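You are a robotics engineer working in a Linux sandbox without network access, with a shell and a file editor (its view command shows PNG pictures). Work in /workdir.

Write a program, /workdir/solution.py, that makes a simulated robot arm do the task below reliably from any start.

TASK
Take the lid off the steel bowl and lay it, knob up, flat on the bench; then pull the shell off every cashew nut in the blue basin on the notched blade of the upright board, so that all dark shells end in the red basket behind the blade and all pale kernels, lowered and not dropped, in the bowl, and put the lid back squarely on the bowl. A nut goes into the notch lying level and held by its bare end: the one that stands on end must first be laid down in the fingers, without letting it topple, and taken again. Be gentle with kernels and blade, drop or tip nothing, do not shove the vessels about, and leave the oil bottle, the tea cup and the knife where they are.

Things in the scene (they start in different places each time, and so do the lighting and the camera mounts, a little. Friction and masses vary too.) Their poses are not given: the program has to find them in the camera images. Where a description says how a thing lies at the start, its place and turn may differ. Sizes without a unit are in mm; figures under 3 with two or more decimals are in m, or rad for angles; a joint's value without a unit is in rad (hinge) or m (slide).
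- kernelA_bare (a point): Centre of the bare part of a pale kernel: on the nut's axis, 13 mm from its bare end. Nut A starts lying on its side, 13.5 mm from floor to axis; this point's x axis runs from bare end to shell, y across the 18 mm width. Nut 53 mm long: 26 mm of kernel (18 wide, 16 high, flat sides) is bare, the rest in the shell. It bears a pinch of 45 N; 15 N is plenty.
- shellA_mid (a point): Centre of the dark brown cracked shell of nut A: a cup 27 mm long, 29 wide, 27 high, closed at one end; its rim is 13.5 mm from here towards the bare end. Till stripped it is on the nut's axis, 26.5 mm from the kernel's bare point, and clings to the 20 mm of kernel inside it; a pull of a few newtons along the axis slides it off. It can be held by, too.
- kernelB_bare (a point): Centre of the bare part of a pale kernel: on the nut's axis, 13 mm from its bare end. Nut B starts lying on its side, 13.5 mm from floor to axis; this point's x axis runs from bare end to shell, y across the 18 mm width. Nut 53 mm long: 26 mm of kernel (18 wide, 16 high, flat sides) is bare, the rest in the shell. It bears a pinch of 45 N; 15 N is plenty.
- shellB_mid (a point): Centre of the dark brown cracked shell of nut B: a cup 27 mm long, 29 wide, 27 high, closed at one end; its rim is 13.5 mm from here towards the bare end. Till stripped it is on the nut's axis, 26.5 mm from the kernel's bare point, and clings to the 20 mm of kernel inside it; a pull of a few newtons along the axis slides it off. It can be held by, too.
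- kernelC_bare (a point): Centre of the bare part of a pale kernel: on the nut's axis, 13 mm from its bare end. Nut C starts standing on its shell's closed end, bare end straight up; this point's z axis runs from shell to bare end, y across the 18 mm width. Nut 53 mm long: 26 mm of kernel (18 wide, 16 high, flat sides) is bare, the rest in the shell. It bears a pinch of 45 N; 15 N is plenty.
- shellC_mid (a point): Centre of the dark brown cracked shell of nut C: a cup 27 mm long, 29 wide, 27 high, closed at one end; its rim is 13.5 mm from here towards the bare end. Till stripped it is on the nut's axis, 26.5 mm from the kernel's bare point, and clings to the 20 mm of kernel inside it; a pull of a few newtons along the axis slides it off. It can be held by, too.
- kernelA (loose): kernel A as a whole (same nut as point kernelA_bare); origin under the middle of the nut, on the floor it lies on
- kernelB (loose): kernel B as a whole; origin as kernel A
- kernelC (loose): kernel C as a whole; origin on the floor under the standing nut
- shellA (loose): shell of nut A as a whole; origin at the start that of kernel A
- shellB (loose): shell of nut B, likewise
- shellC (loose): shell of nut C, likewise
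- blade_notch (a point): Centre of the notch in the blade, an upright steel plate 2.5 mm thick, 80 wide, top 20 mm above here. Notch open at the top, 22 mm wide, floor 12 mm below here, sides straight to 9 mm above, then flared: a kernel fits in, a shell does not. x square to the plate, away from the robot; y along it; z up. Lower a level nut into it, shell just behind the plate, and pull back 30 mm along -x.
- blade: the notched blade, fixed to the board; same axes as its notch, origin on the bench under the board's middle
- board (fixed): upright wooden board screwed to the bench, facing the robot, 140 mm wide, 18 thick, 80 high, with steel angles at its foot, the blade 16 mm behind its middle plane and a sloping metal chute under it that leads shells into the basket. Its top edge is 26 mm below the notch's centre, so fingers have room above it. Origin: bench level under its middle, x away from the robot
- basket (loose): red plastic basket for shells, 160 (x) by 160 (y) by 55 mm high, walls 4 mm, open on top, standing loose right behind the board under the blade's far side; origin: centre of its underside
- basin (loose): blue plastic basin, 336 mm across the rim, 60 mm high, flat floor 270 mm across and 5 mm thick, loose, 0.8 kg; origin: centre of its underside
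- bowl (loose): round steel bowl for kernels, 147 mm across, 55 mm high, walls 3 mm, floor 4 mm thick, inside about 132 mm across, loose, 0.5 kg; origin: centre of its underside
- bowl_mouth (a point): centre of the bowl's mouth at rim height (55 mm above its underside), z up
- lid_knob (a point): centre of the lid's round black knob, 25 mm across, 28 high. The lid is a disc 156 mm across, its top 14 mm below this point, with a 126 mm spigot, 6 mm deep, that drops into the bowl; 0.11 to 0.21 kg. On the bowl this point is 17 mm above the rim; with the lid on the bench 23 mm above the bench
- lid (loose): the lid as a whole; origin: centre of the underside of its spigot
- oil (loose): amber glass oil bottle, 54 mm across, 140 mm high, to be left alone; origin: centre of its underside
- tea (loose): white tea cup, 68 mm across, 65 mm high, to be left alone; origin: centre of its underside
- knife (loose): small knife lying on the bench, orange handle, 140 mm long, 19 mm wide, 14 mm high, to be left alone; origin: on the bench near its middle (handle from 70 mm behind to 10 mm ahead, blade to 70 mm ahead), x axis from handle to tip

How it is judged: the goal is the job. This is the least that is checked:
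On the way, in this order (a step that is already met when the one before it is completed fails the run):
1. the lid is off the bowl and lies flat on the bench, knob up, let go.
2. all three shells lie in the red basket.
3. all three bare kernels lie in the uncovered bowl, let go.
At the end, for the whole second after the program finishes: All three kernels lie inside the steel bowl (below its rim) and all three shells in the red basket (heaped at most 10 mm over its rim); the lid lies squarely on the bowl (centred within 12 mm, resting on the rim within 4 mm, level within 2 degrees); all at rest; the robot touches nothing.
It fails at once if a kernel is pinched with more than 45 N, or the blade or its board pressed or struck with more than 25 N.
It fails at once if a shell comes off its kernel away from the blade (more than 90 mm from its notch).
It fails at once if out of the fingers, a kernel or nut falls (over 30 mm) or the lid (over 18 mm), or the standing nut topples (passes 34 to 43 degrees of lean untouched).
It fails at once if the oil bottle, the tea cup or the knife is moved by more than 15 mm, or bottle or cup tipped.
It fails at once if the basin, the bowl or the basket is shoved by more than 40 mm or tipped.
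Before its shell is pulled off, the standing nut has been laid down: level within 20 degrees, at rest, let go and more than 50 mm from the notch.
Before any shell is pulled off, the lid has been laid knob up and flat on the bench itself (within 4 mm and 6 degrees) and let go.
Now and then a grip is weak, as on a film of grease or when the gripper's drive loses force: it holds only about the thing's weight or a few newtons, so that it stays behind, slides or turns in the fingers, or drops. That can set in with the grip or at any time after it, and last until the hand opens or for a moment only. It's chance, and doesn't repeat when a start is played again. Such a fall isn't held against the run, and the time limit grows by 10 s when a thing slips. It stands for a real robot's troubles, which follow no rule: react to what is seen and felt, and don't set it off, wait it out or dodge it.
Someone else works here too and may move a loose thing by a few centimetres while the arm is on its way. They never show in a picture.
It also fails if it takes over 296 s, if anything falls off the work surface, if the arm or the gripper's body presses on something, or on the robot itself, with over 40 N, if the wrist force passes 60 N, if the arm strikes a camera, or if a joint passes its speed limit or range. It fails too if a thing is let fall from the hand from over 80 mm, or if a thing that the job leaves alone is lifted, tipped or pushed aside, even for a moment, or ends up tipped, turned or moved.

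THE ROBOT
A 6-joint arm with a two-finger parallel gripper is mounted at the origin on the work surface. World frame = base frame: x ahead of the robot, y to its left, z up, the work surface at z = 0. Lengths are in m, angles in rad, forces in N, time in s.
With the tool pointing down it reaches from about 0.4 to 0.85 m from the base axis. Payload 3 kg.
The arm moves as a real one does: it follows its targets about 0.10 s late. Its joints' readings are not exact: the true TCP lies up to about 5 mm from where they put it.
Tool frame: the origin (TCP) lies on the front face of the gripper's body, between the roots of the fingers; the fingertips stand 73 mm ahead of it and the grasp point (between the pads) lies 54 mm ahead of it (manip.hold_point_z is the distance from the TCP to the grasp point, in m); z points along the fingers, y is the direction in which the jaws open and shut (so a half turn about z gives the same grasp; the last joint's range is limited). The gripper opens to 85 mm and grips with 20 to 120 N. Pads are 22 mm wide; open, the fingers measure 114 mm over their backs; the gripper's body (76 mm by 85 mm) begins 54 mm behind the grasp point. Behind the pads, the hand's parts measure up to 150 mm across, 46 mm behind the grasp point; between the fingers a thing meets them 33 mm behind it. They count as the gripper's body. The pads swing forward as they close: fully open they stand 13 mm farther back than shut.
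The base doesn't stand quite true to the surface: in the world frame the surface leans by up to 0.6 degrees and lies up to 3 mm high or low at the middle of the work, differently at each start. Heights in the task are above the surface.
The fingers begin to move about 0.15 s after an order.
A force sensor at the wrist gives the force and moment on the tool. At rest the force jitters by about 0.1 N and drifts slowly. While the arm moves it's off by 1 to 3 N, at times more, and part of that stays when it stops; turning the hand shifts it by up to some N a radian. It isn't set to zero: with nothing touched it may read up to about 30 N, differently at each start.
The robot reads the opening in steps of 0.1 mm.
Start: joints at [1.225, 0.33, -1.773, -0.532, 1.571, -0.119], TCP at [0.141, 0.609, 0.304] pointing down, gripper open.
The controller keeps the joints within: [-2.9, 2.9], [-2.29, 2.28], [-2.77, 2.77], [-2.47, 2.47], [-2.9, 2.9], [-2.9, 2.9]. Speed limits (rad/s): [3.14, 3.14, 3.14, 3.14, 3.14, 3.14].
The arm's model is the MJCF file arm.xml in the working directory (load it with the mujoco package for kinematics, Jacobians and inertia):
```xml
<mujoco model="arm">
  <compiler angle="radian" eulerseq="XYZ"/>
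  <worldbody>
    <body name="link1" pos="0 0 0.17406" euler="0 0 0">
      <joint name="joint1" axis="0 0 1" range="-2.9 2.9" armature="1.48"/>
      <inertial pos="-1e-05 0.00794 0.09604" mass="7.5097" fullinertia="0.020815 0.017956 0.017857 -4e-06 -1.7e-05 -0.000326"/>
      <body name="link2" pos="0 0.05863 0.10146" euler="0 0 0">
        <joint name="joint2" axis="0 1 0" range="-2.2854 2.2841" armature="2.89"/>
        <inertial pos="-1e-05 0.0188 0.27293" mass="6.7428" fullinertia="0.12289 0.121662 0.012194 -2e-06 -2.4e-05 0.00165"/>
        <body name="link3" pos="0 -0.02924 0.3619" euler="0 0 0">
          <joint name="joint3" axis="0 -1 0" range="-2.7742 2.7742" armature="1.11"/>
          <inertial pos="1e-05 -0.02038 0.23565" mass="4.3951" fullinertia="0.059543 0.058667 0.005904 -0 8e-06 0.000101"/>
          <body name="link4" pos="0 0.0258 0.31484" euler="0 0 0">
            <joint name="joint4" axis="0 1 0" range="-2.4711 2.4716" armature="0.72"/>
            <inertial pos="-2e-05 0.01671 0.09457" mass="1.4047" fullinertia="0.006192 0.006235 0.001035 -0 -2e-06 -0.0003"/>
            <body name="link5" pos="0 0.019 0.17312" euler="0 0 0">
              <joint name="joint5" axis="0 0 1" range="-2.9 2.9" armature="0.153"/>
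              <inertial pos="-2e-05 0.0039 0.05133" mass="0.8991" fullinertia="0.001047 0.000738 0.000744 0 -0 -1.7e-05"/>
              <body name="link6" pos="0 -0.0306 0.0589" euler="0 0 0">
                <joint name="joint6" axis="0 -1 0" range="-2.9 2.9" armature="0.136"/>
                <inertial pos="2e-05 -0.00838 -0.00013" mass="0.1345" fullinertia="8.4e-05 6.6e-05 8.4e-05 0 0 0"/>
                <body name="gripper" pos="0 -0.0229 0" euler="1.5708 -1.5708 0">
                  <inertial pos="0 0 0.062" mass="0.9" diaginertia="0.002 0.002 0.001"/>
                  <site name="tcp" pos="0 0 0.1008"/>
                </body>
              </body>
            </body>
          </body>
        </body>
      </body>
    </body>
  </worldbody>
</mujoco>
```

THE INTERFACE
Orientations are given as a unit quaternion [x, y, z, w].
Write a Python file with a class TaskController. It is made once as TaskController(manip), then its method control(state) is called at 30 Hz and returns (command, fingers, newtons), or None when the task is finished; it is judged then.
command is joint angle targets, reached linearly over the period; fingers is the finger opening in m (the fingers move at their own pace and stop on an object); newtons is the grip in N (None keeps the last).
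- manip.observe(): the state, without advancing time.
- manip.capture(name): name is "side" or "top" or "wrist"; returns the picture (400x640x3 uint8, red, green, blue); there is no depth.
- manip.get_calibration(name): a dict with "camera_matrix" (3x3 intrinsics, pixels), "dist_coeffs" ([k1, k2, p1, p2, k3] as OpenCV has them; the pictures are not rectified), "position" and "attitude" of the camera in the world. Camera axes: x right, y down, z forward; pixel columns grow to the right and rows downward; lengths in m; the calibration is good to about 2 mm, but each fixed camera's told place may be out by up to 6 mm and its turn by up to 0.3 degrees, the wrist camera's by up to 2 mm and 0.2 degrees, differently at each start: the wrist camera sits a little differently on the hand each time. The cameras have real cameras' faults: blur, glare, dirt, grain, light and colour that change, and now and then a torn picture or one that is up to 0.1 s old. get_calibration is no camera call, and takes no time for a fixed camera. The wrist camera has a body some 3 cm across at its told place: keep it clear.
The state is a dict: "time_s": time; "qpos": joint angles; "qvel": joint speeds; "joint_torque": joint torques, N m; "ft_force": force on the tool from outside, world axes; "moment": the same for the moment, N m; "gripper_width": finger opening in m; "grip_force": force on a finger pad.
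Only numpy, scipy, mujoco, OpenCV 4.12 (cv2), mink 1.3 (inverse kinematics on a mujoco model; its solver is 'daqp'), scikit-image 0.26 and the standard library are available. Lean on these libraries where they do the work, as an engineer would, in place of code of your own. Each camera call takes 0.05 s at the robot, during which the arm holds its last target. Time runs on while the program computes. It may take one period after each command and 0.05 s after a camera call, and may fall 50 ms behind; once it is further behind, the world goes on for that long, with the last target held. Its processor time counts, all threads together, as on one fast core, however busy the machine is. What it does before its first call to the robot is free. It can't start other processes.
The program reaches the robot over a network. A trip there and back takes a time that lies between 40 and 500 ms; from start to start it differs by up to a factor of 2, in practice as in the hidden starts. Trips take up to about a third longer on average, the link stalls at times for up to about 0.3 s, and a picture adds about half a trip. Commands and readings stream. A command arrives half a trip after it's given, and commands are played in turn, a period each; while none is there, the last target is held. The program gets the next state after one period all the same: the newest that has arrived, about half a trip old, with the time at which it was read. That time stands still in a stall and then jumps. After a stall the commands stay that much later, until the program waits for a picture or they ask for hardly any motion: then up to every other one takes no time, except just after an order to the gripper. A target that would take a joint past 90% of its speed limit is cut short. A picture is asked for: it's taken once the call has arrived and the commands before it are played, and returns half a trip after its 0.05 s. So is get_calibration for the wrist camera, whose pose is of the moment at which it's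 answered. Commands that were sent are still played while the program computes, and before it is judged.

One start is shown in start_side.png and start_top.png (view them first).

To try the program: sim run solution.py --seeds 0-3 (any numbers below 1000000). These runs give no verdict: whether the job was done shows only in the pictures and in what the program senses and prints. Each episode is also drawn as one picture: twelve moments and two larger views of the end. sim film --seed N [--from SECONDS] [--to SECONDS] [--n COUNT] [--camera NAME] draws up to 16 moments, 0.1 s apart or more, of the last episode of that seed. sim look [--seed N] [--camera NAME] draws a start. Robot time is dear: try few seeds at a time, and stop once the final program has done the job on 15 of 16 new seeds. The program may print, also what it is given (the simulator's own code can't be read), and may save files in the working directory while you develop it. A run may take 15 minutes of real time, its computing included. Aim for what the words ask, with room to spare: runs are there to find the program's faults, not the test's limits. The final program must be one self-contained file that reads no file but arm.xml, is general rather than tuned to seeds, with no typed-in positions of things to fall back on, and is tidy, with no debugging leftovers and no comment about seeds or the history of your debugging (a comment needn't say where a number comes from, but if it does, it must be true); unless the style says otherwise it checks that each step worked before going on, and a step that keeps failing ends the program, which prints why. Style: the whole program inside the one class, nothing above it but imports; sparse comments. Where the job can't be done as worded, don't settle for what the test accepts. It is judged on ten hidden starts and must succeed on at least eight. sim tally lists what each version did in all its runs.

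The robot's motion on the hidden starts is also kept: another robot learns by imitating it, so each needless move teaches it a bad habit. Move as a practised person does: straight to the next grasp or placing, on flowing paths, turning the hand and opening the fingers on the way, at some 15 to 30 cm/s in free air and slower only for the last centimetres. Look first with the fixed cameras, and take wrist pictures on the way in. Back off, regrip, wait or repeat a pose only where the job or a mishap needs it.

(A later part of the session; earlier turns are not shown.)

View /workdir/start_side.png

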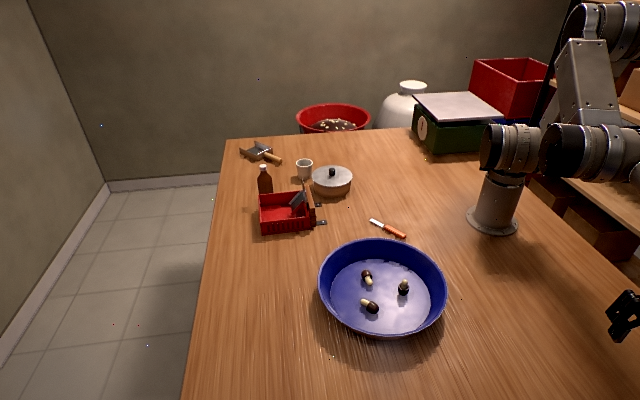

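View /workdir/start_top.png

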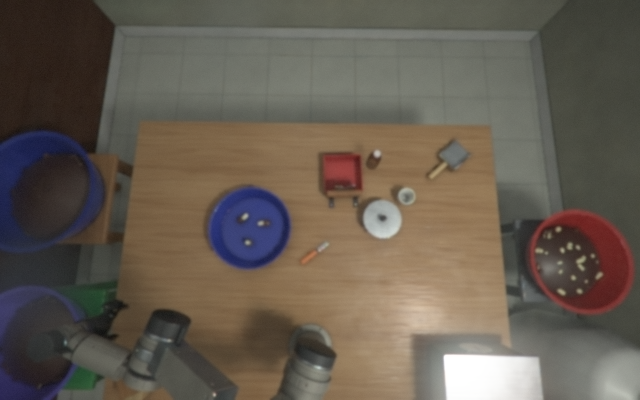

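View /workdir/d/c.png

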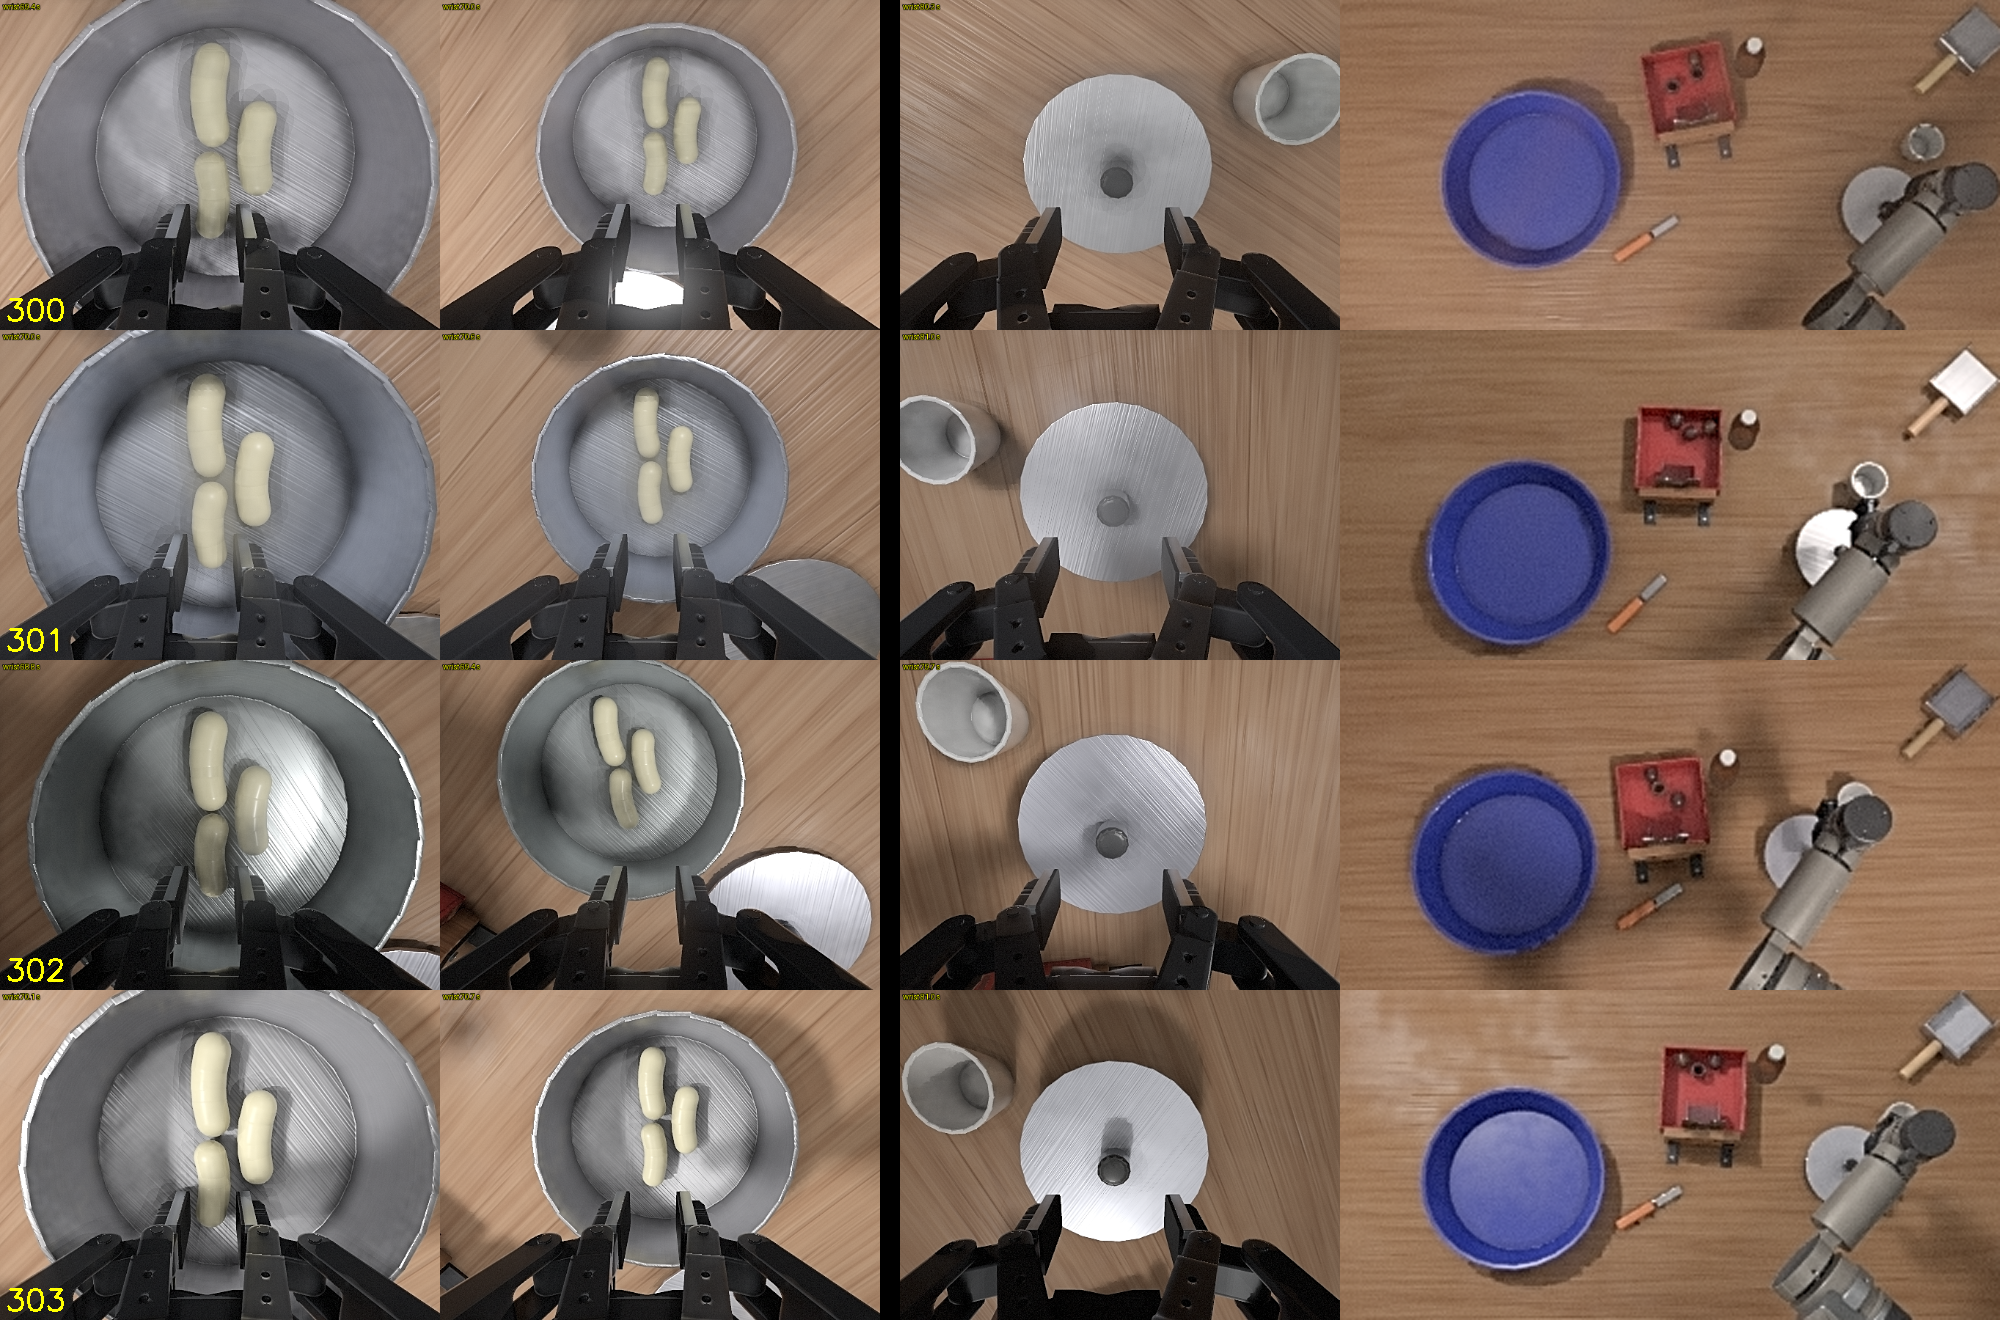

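```bash
cd /workdir && sim run solution.py --seeds 304-307 | tee d/b2.txt | grep -v drawn; sim tally | tail -3
```

```text
seed 304: ran (86.58 s, 0.84 s of it while the program computed)
  peaks (forces smoothed over 0.04 s; joint_speed as a share of its limit): {'wrist_N': 22.12, 'joint_speed': 0.76}
  printed:
    Done in 85.3 s
seed 305: ran (84.58 s, 0.96 s of it while the program computed)
  peaks (forces smoothed over 0.04 s; joint_speed as a share of its limit): {'wrist_N': 15.62, 'joint_speed': 0.64}
  printed:
    At 50.7 s, shelling nut 3: the standing nut is out of sight
    Done in 83.3 s
seed 306: ran (90.56 s, 0.96 s of it while the program computed)
  peaks (forces smoothed over 0.04 s; joint_speed as a share of its limit): {'wrist_N': 17.28, 'joint_speed': 0.75}
  printed:
    Done in 89.2 s
seed 307: ran (78.17 s, 0.84 s of it while the program computed)
  peaks (forces smoothed over 0.04 s; joint_speed as a share of its limit): {'wrist_N': 15.14, 'joint_speed': 0.68}
  printed:
    Done in 76.8 s
4 run
version 11, dev/dbg.py: 4 runs, on seeds 102,206,214,217; peak wrist force 20 N, highest fall 39 mm, largest shift of a thing to be left alone 0 mm
version 12, dev/dbg.py: 4 runs, on seeds 206-208,220; peak wrist force 21 N, highest fall 37 mm, largest shift of a thing to be left alone 0 mm
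version 13, solution.py as it stands: 8 runs, on seeds 300-307; peak wrist force 22 N, highest fall 35 mm, largest shift of a thing to be left alone 0 mm
```

```bash
cd /workdir && python dev/chk.py 304:85.3 305:83.3 306:89.2 307:76.8; sim film --seed 305 --from 47 --to 56 --n 16 --camera wrist;  sim film --seed 306 --from 10 --to 85 --n 16 --camera wrist
```

View /workdir/d/c.png

```text
picture: /workdir/pics/part_17_305.png
picture: /workdir/pics/part_18_306.png
```

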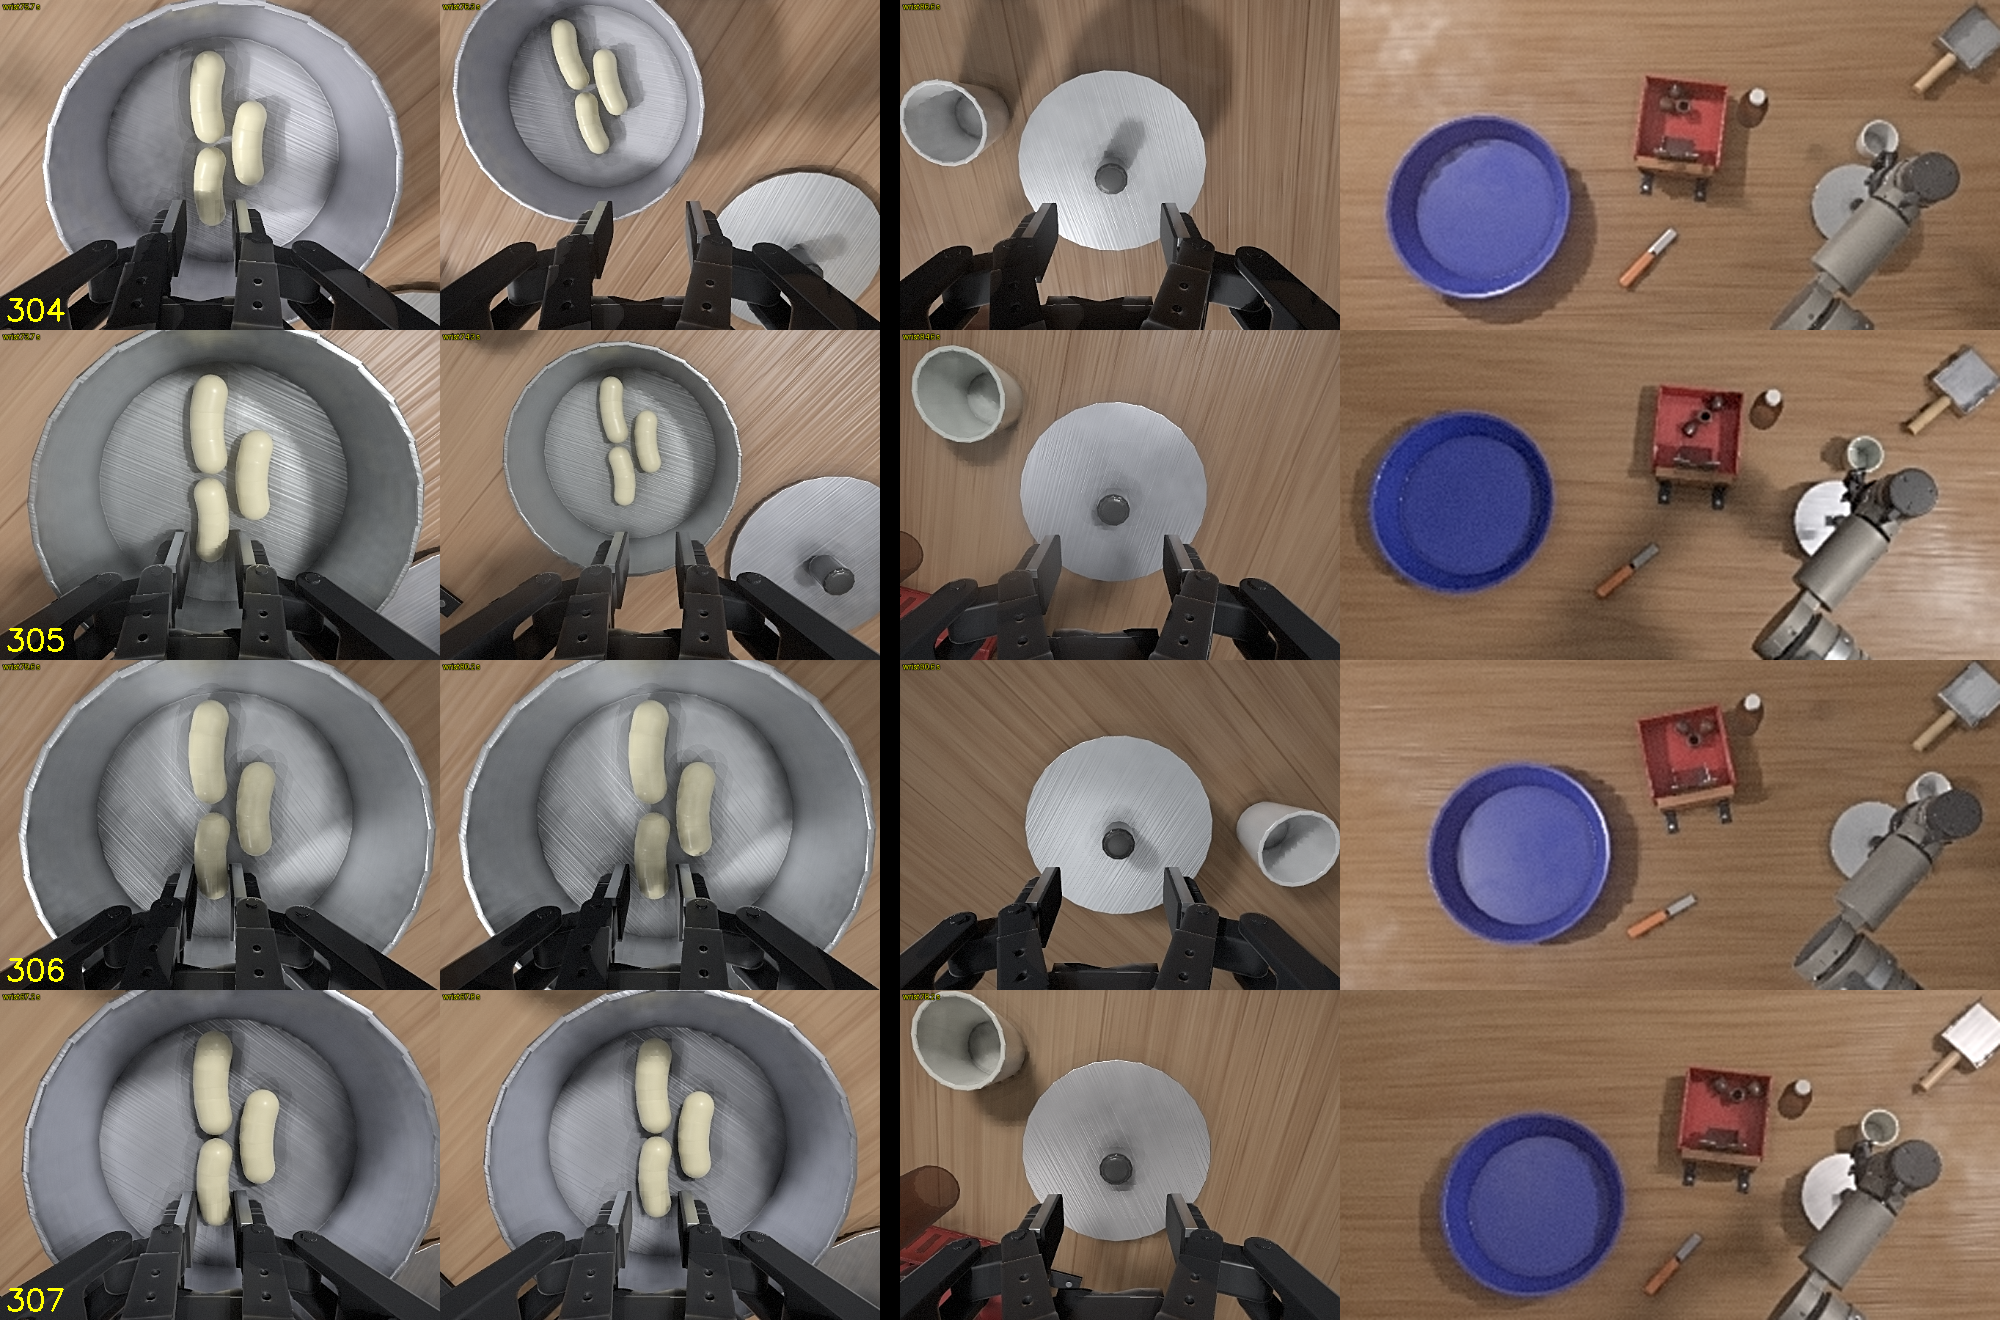

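View /workdir/pics/part_17_305.png

View /workdir/pics/part_18_306.png

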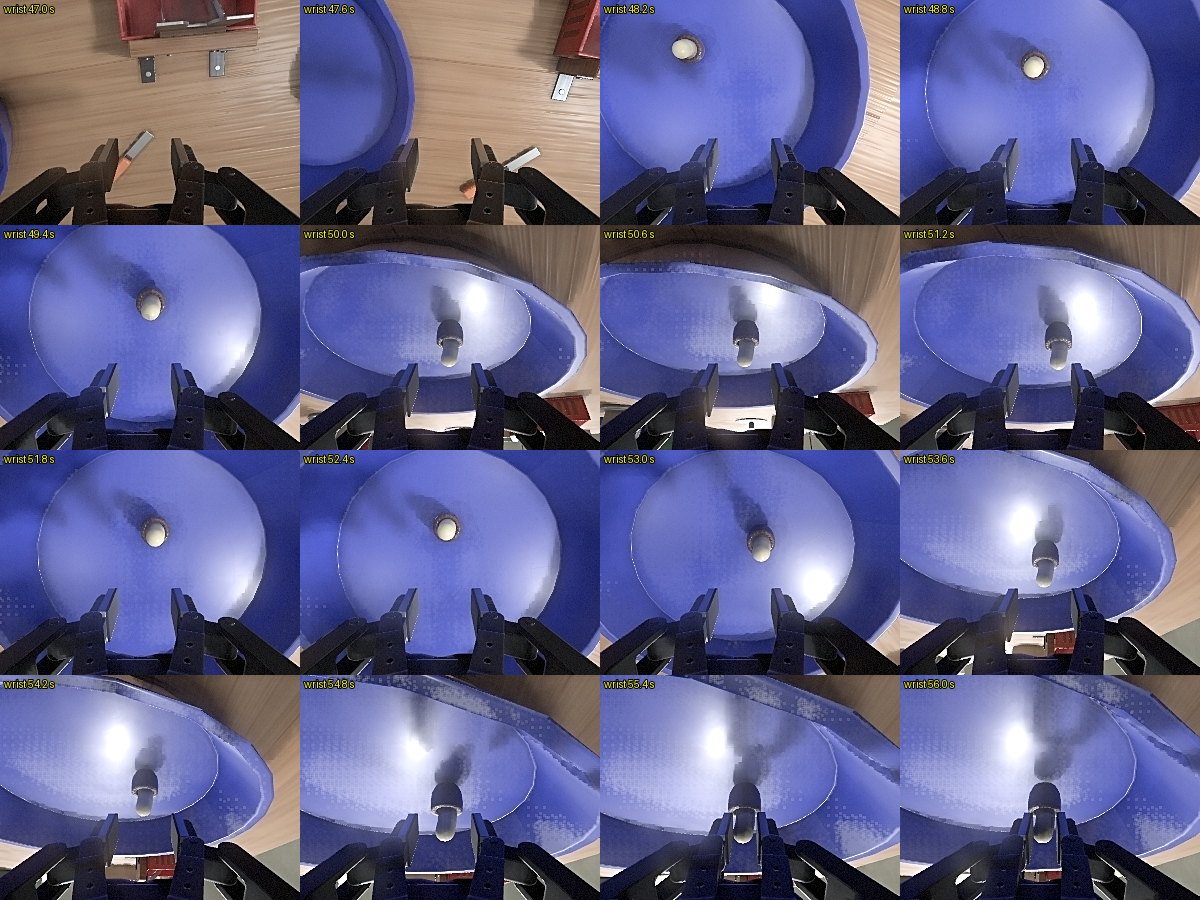

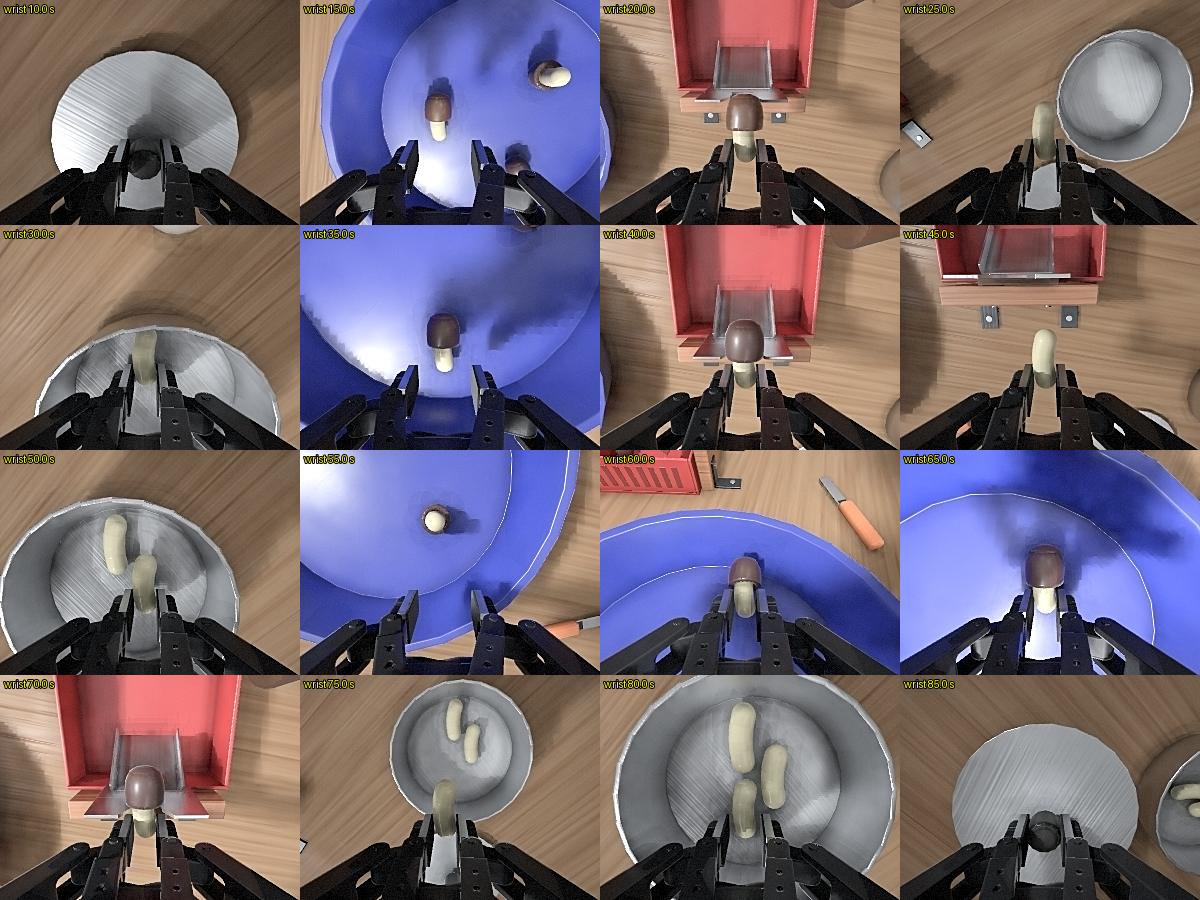

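```bash
cd /workdir && cat > dev/cut.py <<'E'
import sys; sys.path.insert(0,'/workdir/dev')
import dbg
class TaskController(dbg.TaskController):
    def lay_down(s,*a,**k):
        raise RuntimeError('cut short'); yield
E
sim run dev/cut.py --seeds 305 | grep -vE "pull y|F:"; cat > dev/st9.py <<'E'
from show import *
for k in sorted(glob.glob('d/run_*.pkl'),key=os.path.getmtime):
    L,c=load(k[6:-4]); o=[]
    for f in L['fits']:
        if f['n']=='find_piece' and f['a'][1]==('standing',):
            v=c.make_view(*L['views'][f['i']][:4]); c.bowl=f['bowl']; c.levels=f['levels']; c.basin=f['basin']; c.lid=f['lid']; c.basket=np.ones(6); p=f['a'][0]
            _,q,sc=c.scan(v,c.guesses(p,['standing']),.06,.002,.05,1)[0]; r,m=c.refine(v,'standing',p); r2,m2=c.refine(v,'standing',q)
            o.append('%s scan %.2f off %.1f -> %.2f col %d; direct %.2f moved %.1f diff %.1f'%('ok' if f['r'] else 'NONE',sc,1000*c.apart(p,q),m2,c.coloured_right(v,'standing',r2),m,1000*c.apart(p,r),1000*c.apart(r,r2)))
    print(k[6:-4],' | '.join(o))
E
python dev/st9.py
```

```text
seed 305: ran (56.96 s, 0.82 s of it while the program computed)
  peaks (forces smoothed over 0.04 s; joint_speed as a share of its limit): {'wrist_N': 15.6, 'joint_speed': 0.63}
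  printed:
    key 0.69844
      piece off by 15 at 15.3
      piece off by 19 at 31.9
      piece off by 16 at 48.8
    At 50.8 s, shelling nut 3: the standing nut is out of sight
    Stopped at 55.6 s: cut short
    weak: []
    min match {'basket': 0.9, 'y': 0.91, 'lid': 0.87, 'basin': 0.49, 'piece': 0.65, 'heldl': 0.69, 'board': 0.65, 'heldk': 0.55, 'bowl': 0.74, 'kernels': 0.88} levels [-3.2 -4.1  2.5  3.1  2.2  3. ]
    lid_off@0 w=24.2 w=[T7.1] approach@11 pick@15 w=17.4 strip@17 pull@22 deposit@24 w=sh0.57 w=[-0.0] approach@28 pick@32 w=17.4 strip@34 pull@39 deposit@40 w=sh0.81 w=[-0.0] approach@45 pick_standing@49 approach@51 pick_standing@52 w=18.6 lay_down@56
seed 305 drawn, picture: /workdir/pics/film_80_305.png
1 run
0.69127 ok scan 0.75 off 0.0 -> 0.77 col 1; direct 0.79 moved 1.3 diff 0.3
0.66370 ok scan 0.94 off 2.0 -> 0.80 col 1; direct 0.81 moved 0.9 diff 0.4
0.70546 ok scan 0.88 off 2.0 -> 0.79 col 1; direct 0.80 moved 2.3 diff 0.1
0.68586 ok scan 0.63 off 4.0 -> 0.56 col 1; direct 0.56 moved 2.2 diff 0.1 | ok scan 0.78 off 2.0 -> 0.77 col 1; direct 0.78 moved 1.9 diff 0.2 | ok scan 0.65 off 4.0 -> 0.77 col 1; direct 0.76 moved 2.8 diff 0.0
0.68020 ok scan 0.97 off 0.0 -> 0.80 col 1; direct 0.80 moved 1.3 diff 0.1 | ok scan 0.87 off 2.0 -> 0.66 col 1; direct 0.66 moved 1.0 diff 0.0 | ok scan 0.91 off 0.0 -> 0.79 col 1; direct 0.79 moved 1.4 diff 0.3
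0.66847 ok scan 0.90 off 2.8 -> 0.84 col 1; direct 0.83 moved 2.4 diff 0.1
0.69509 ok scan 0.70 off 4.0 -> 0.82 col 1; direct 0.82 moved 3.8 diff 0.1
0.67097 ok scan 0.65 off 2.8 -> 0.73 col 1; direct 0.74 moved 2.9 diff 0.0
0.69342 ok scan 0.93 off 0.0 -> 0.82 col 1; direct 0.83 moved 0.7 diff 0.1
0.67060 ok scan 0.85 off 2.0 -> 0.76 col 1; direct 0.76 moved 2.4 diff 0.6
0.69592 ok scan 0.81 off 2.8 -> 0.74 col 1; direct 0.73 moved 0.6 diff 1.0
0.69488 ok scan 0.57 off 2.8 -> 0.72 col 1; direct 0.73 moved 0.5 diff 0.4
0.67865 ok scan 0.82 off 2.0 -> 0.80 col 1; direct 0.78 moved 1.7 diff 0.0
0.68947 ok scan 0.82 off 5.7 -> 0.77 col 1; direct 0.78 moved 2.4 diff 0.1
0.67332 ok scan 0.89 off 0.0 -> 0.79 col 1; direct 0.79 moved 0.7 diff 0.1
0.66948 ok scan 0.85 off 2.0 -> 0.79 col 1; direct 0.81 moved 2.0 diff 0.4
0.69155 ok scan 0.88 off 2.0 -> 0.80 col 1; direct 0.80 moved 1.5 diff 0.7
0.65791 ok scan 0.90 off 2.8 -> 0.86 col 1; direct 0.84 moved 2.1 diff 0.4
0.69844 NONE scan 0.42 off 2.8 -> 0.66 col 0; direct 0.66 moved 1.2 diff 0.2 | NONE scan 0.42 off 2.8 -> 0.66 col 0; direct 0.66 moved 1.3 diff 0.1 | ok scan 0.48 off 2.8 -> 0.65 col 0; direct 0.65 moved 3.9 diff 0.3
```

```bash
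cd /workdir && cat > dev/e15.py <<'E'
import sys; sys.path.insert(0,'dev')
from ed import *
sub('t','''self.see(self.find_piece, pose, ("standing",))''','''self.see(self.find_standing, pose)''')
sub('f','''    def find_kernels(self''','''    def find_standing(self, view, pose):
        refined, match = self.refine(view, "standing", pose)
        return ("standing", refined) if match > 0.55 else self.find_piece(view, pose, ("standing",))

    def find_kernels(self''')
sub('f','''            if score > 0.45:''','''            if score > 0.38:''')
sub('f','''return (name, pose) if match > 0.5 else None''','''return (name, pose) if match > 0.47 else None''')
E
python dev/e15.py; python dev/off.py; python -m pyflakes solution.py; python - <<'E'
import sys; sys.path.insert(0,'dev')
from show import *
n=bad=0
for k in sorted(glob.glob('d/run_*.pkl')):
    L,c=load(k[6:-4]); c.basket=c.survey(c.make_view(*[w for w in L['views'] if w[0]=='top'][0][:4]))[1]
    for f in L['fits']:
        if f['n']!='find_piece': continue
        v=c.make_view(*L['views'][f['i']][:4]); c.bowl=f['bowl']; c.levels=f['levels']; c.basin=f['basin']; c.lid=f['lid']; c.nuts=[]
        r=c.find_standing(v,f['a'][0]) if f['a'][1]==('standing',) else c.find_piece(v,*f['a']); n+=1
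        if (r is None)!=(f['r'] is None) or r and (r[0]!=f['r'][0] or c.apart(r[1],f['r'][1])>.002): print(k,round(L['views'][f['i']][4]),f['a'][1:],f['r'] and f['r'][0],r and r[0],r and f['r'] and c.apart(r[1],f['r'][1]))
print(n)
E
```

```text
d/run_0.69844.pkl 50 (('standing',),) None standing None
d/run_0.69844.pkl 51 (('standing',),) None standing None
127
```

```bash
cd /workdir && grep -c find_standing solution.py; md5sum solution.py; sim run solution.py --seeds 400-403 | tee d/b1.txt | grep -v drawn; python dev/chk.py $(awk '/^seed.*ran/{s=$2} /Done in/{print s $3}' d/b1.txt)
```

View /workdir/d/c.png

```text
2
382035ccf21093e1228a6fa50f47c39f  solution.py
seed 400: ran (96.78 s, 0.96 s of it while the program computed)
  peaks (forces smoothed over 0.04 s; joint_speed as a share of its limit): {'wrist_N': 14.92, 'joint_speed': 0.68}
  printed:
    At 8.2 s, taking the lid off: it slipped out of the fingers
    Done in 95.5 s
seed 401: ran (82.0 s, 0.96 s of it while the program computed)
  peaks (forces smoothed over 0.04 s; joint_speed as a share of its limit): {'wrist_N': 18.86, 'joint_speed': 0.72}
  printed:
    Done in 80.7 s
seed 402: ran (78.23 s, 0.82 s of it while the program computed)
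  peaks (forces smoothed over 0.04 s; joint_speed as a share of its limit): {'wrist_N': 12.79, 'joint_speed': 0.47}
  printed:
    Done in 76.9 s
seed 403: ran (81.48 s, 0.94 s of it while the program computed)
  peaks (forces smoothed over 0.04 s; joint_speed as a share of its limit): {'wrist_N': 13.77, 'joint_speed': 0.67}
  printed:
    Done in 80.2 s
4 run
```

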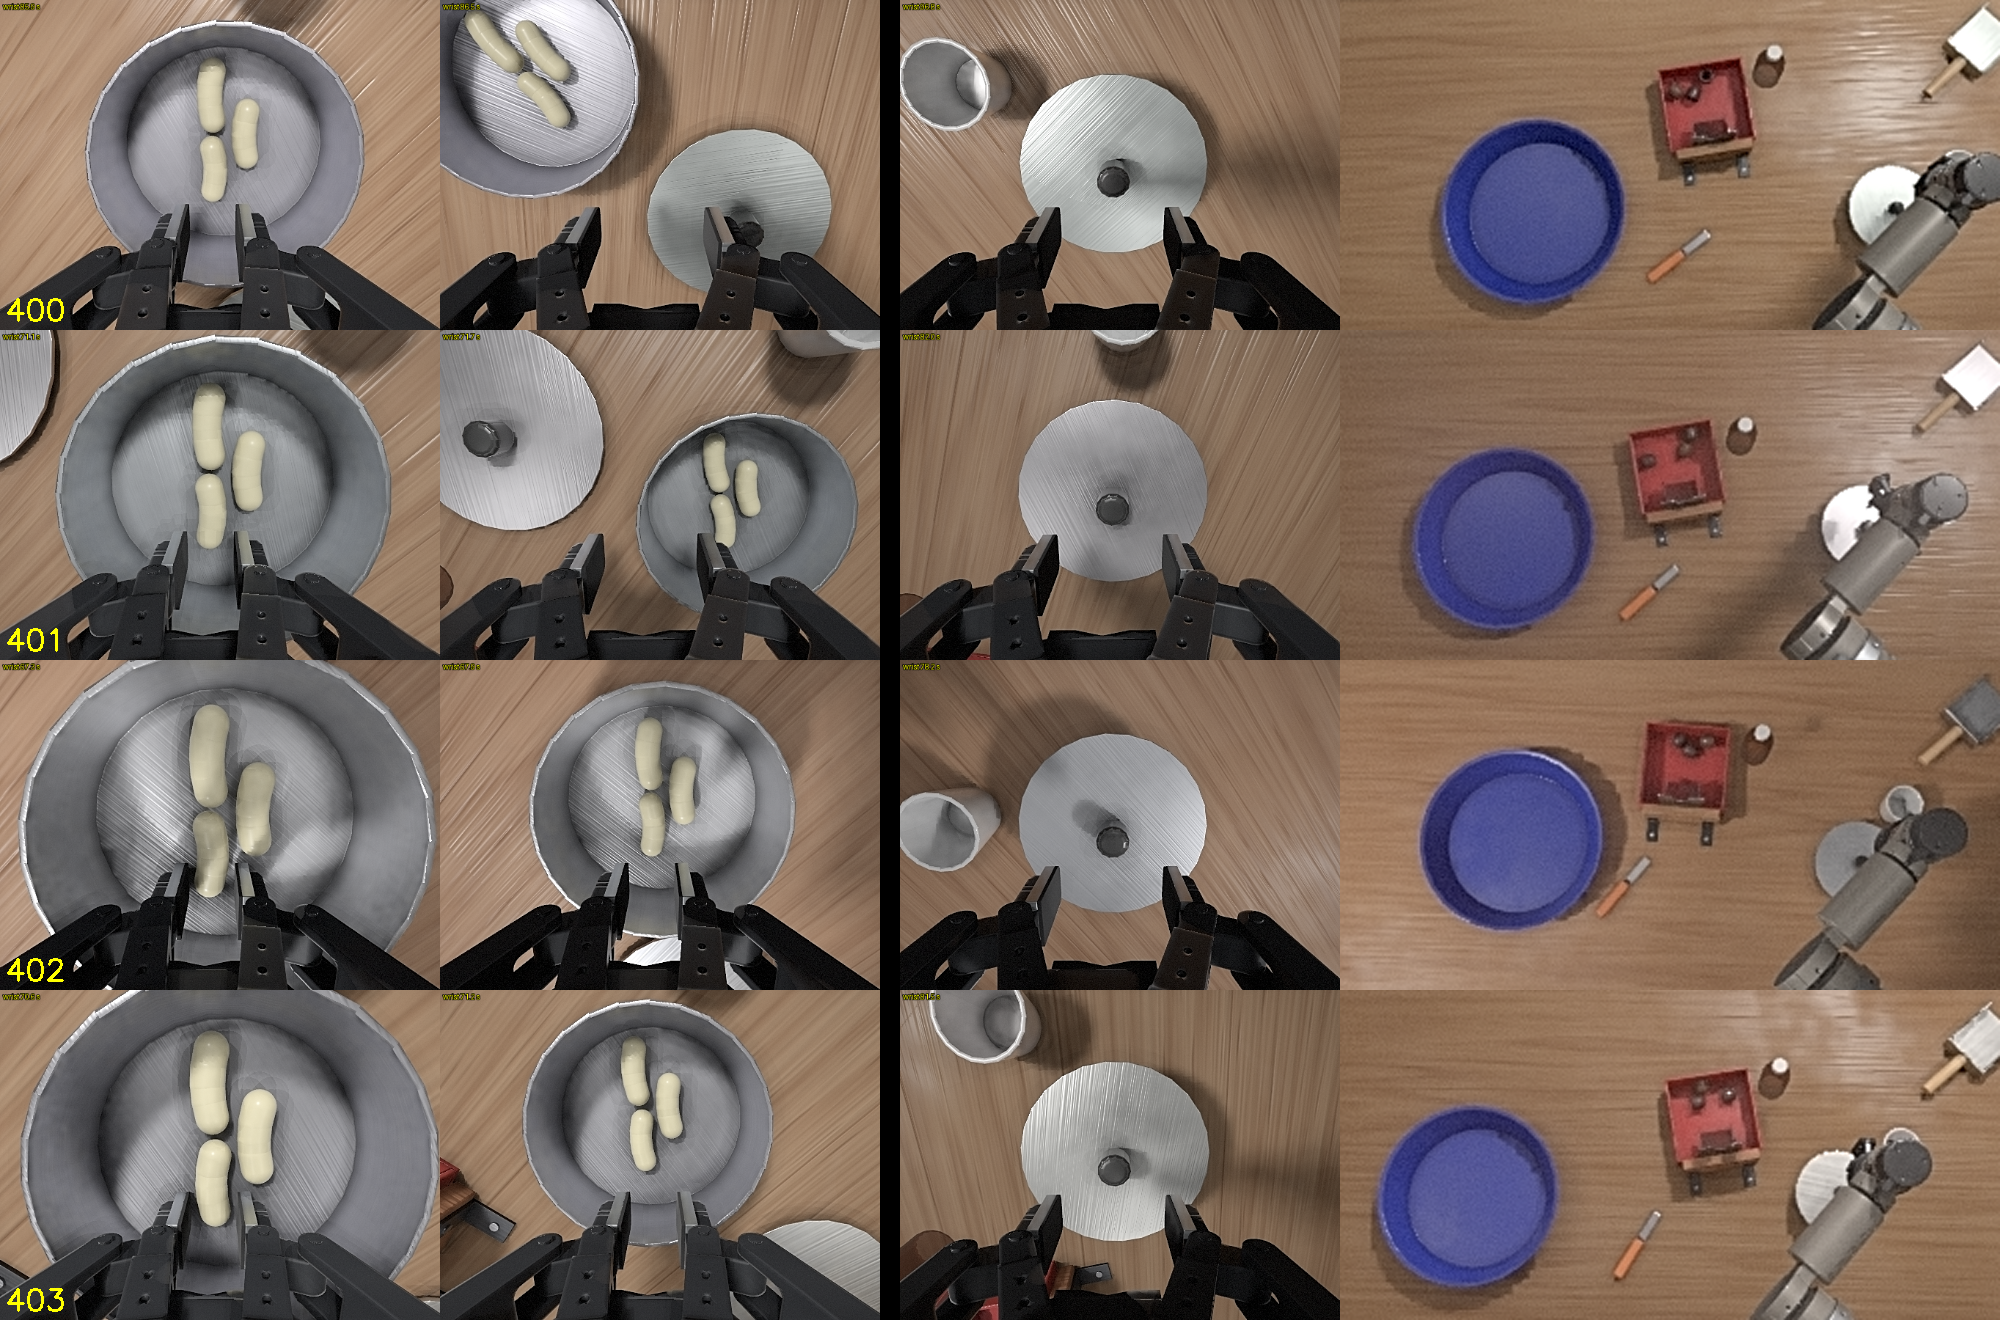

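```bash
cd /workdir && cp $(sim film --seed 400 --from 6.5 --to 29 --n 16 --camera wrist | awk '{print $NF}') d/f.png; sim run solution.py --seeds 404-407 | tee d/b2.txt | grep -v drawn; python dev/chk.py $(awk '/^seed.*ran/{s=$2} /Done in/{print s $3}' d/b2.txt)
```

View /workdir/d/f.png

View /workdir/d/c.png

```text
seed 404: ran (83.03 s, 0.91 s of it while the program computed)
  peaks (forces smoothed over 0.04 s; joint_speed as a share of its limit): {'wrist_N': 16.72, 'joint_speed': 0.53}
  printed:
    Done in 81.7 s
seed 405: ran (98.96 s, 0.97 s of it while the program computed)
  peaks (forces smoothed over 0.04 s; joint_speed as a share of its limit): {'wrist_N': 22.28, 'joint_speed': 0.49}
  printed:
    Done in 97.6 s
seed 406: ran (83.46 s, 0.91 s of it while the program computed)
  peaks (forces smoothed over 0.04 s; joint_speed as a share of its limit): {'wrist_N': 16.44, 'joint_speed': 0.76}
  printed:
    At 33.8 s, shelling nut 2: it slipped out of the fingers
    Done in 82.1 s
seed 407: ran (83.6 s, 0.83 s of it while the program computed)
  peaks (forces smoothed over 0.04 s; joint_speed as a share of its limit): {'wrist_N': 16.17, 'joint_speed': 0.75}
  printed:
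    Done in 82.3 s
4 run
```

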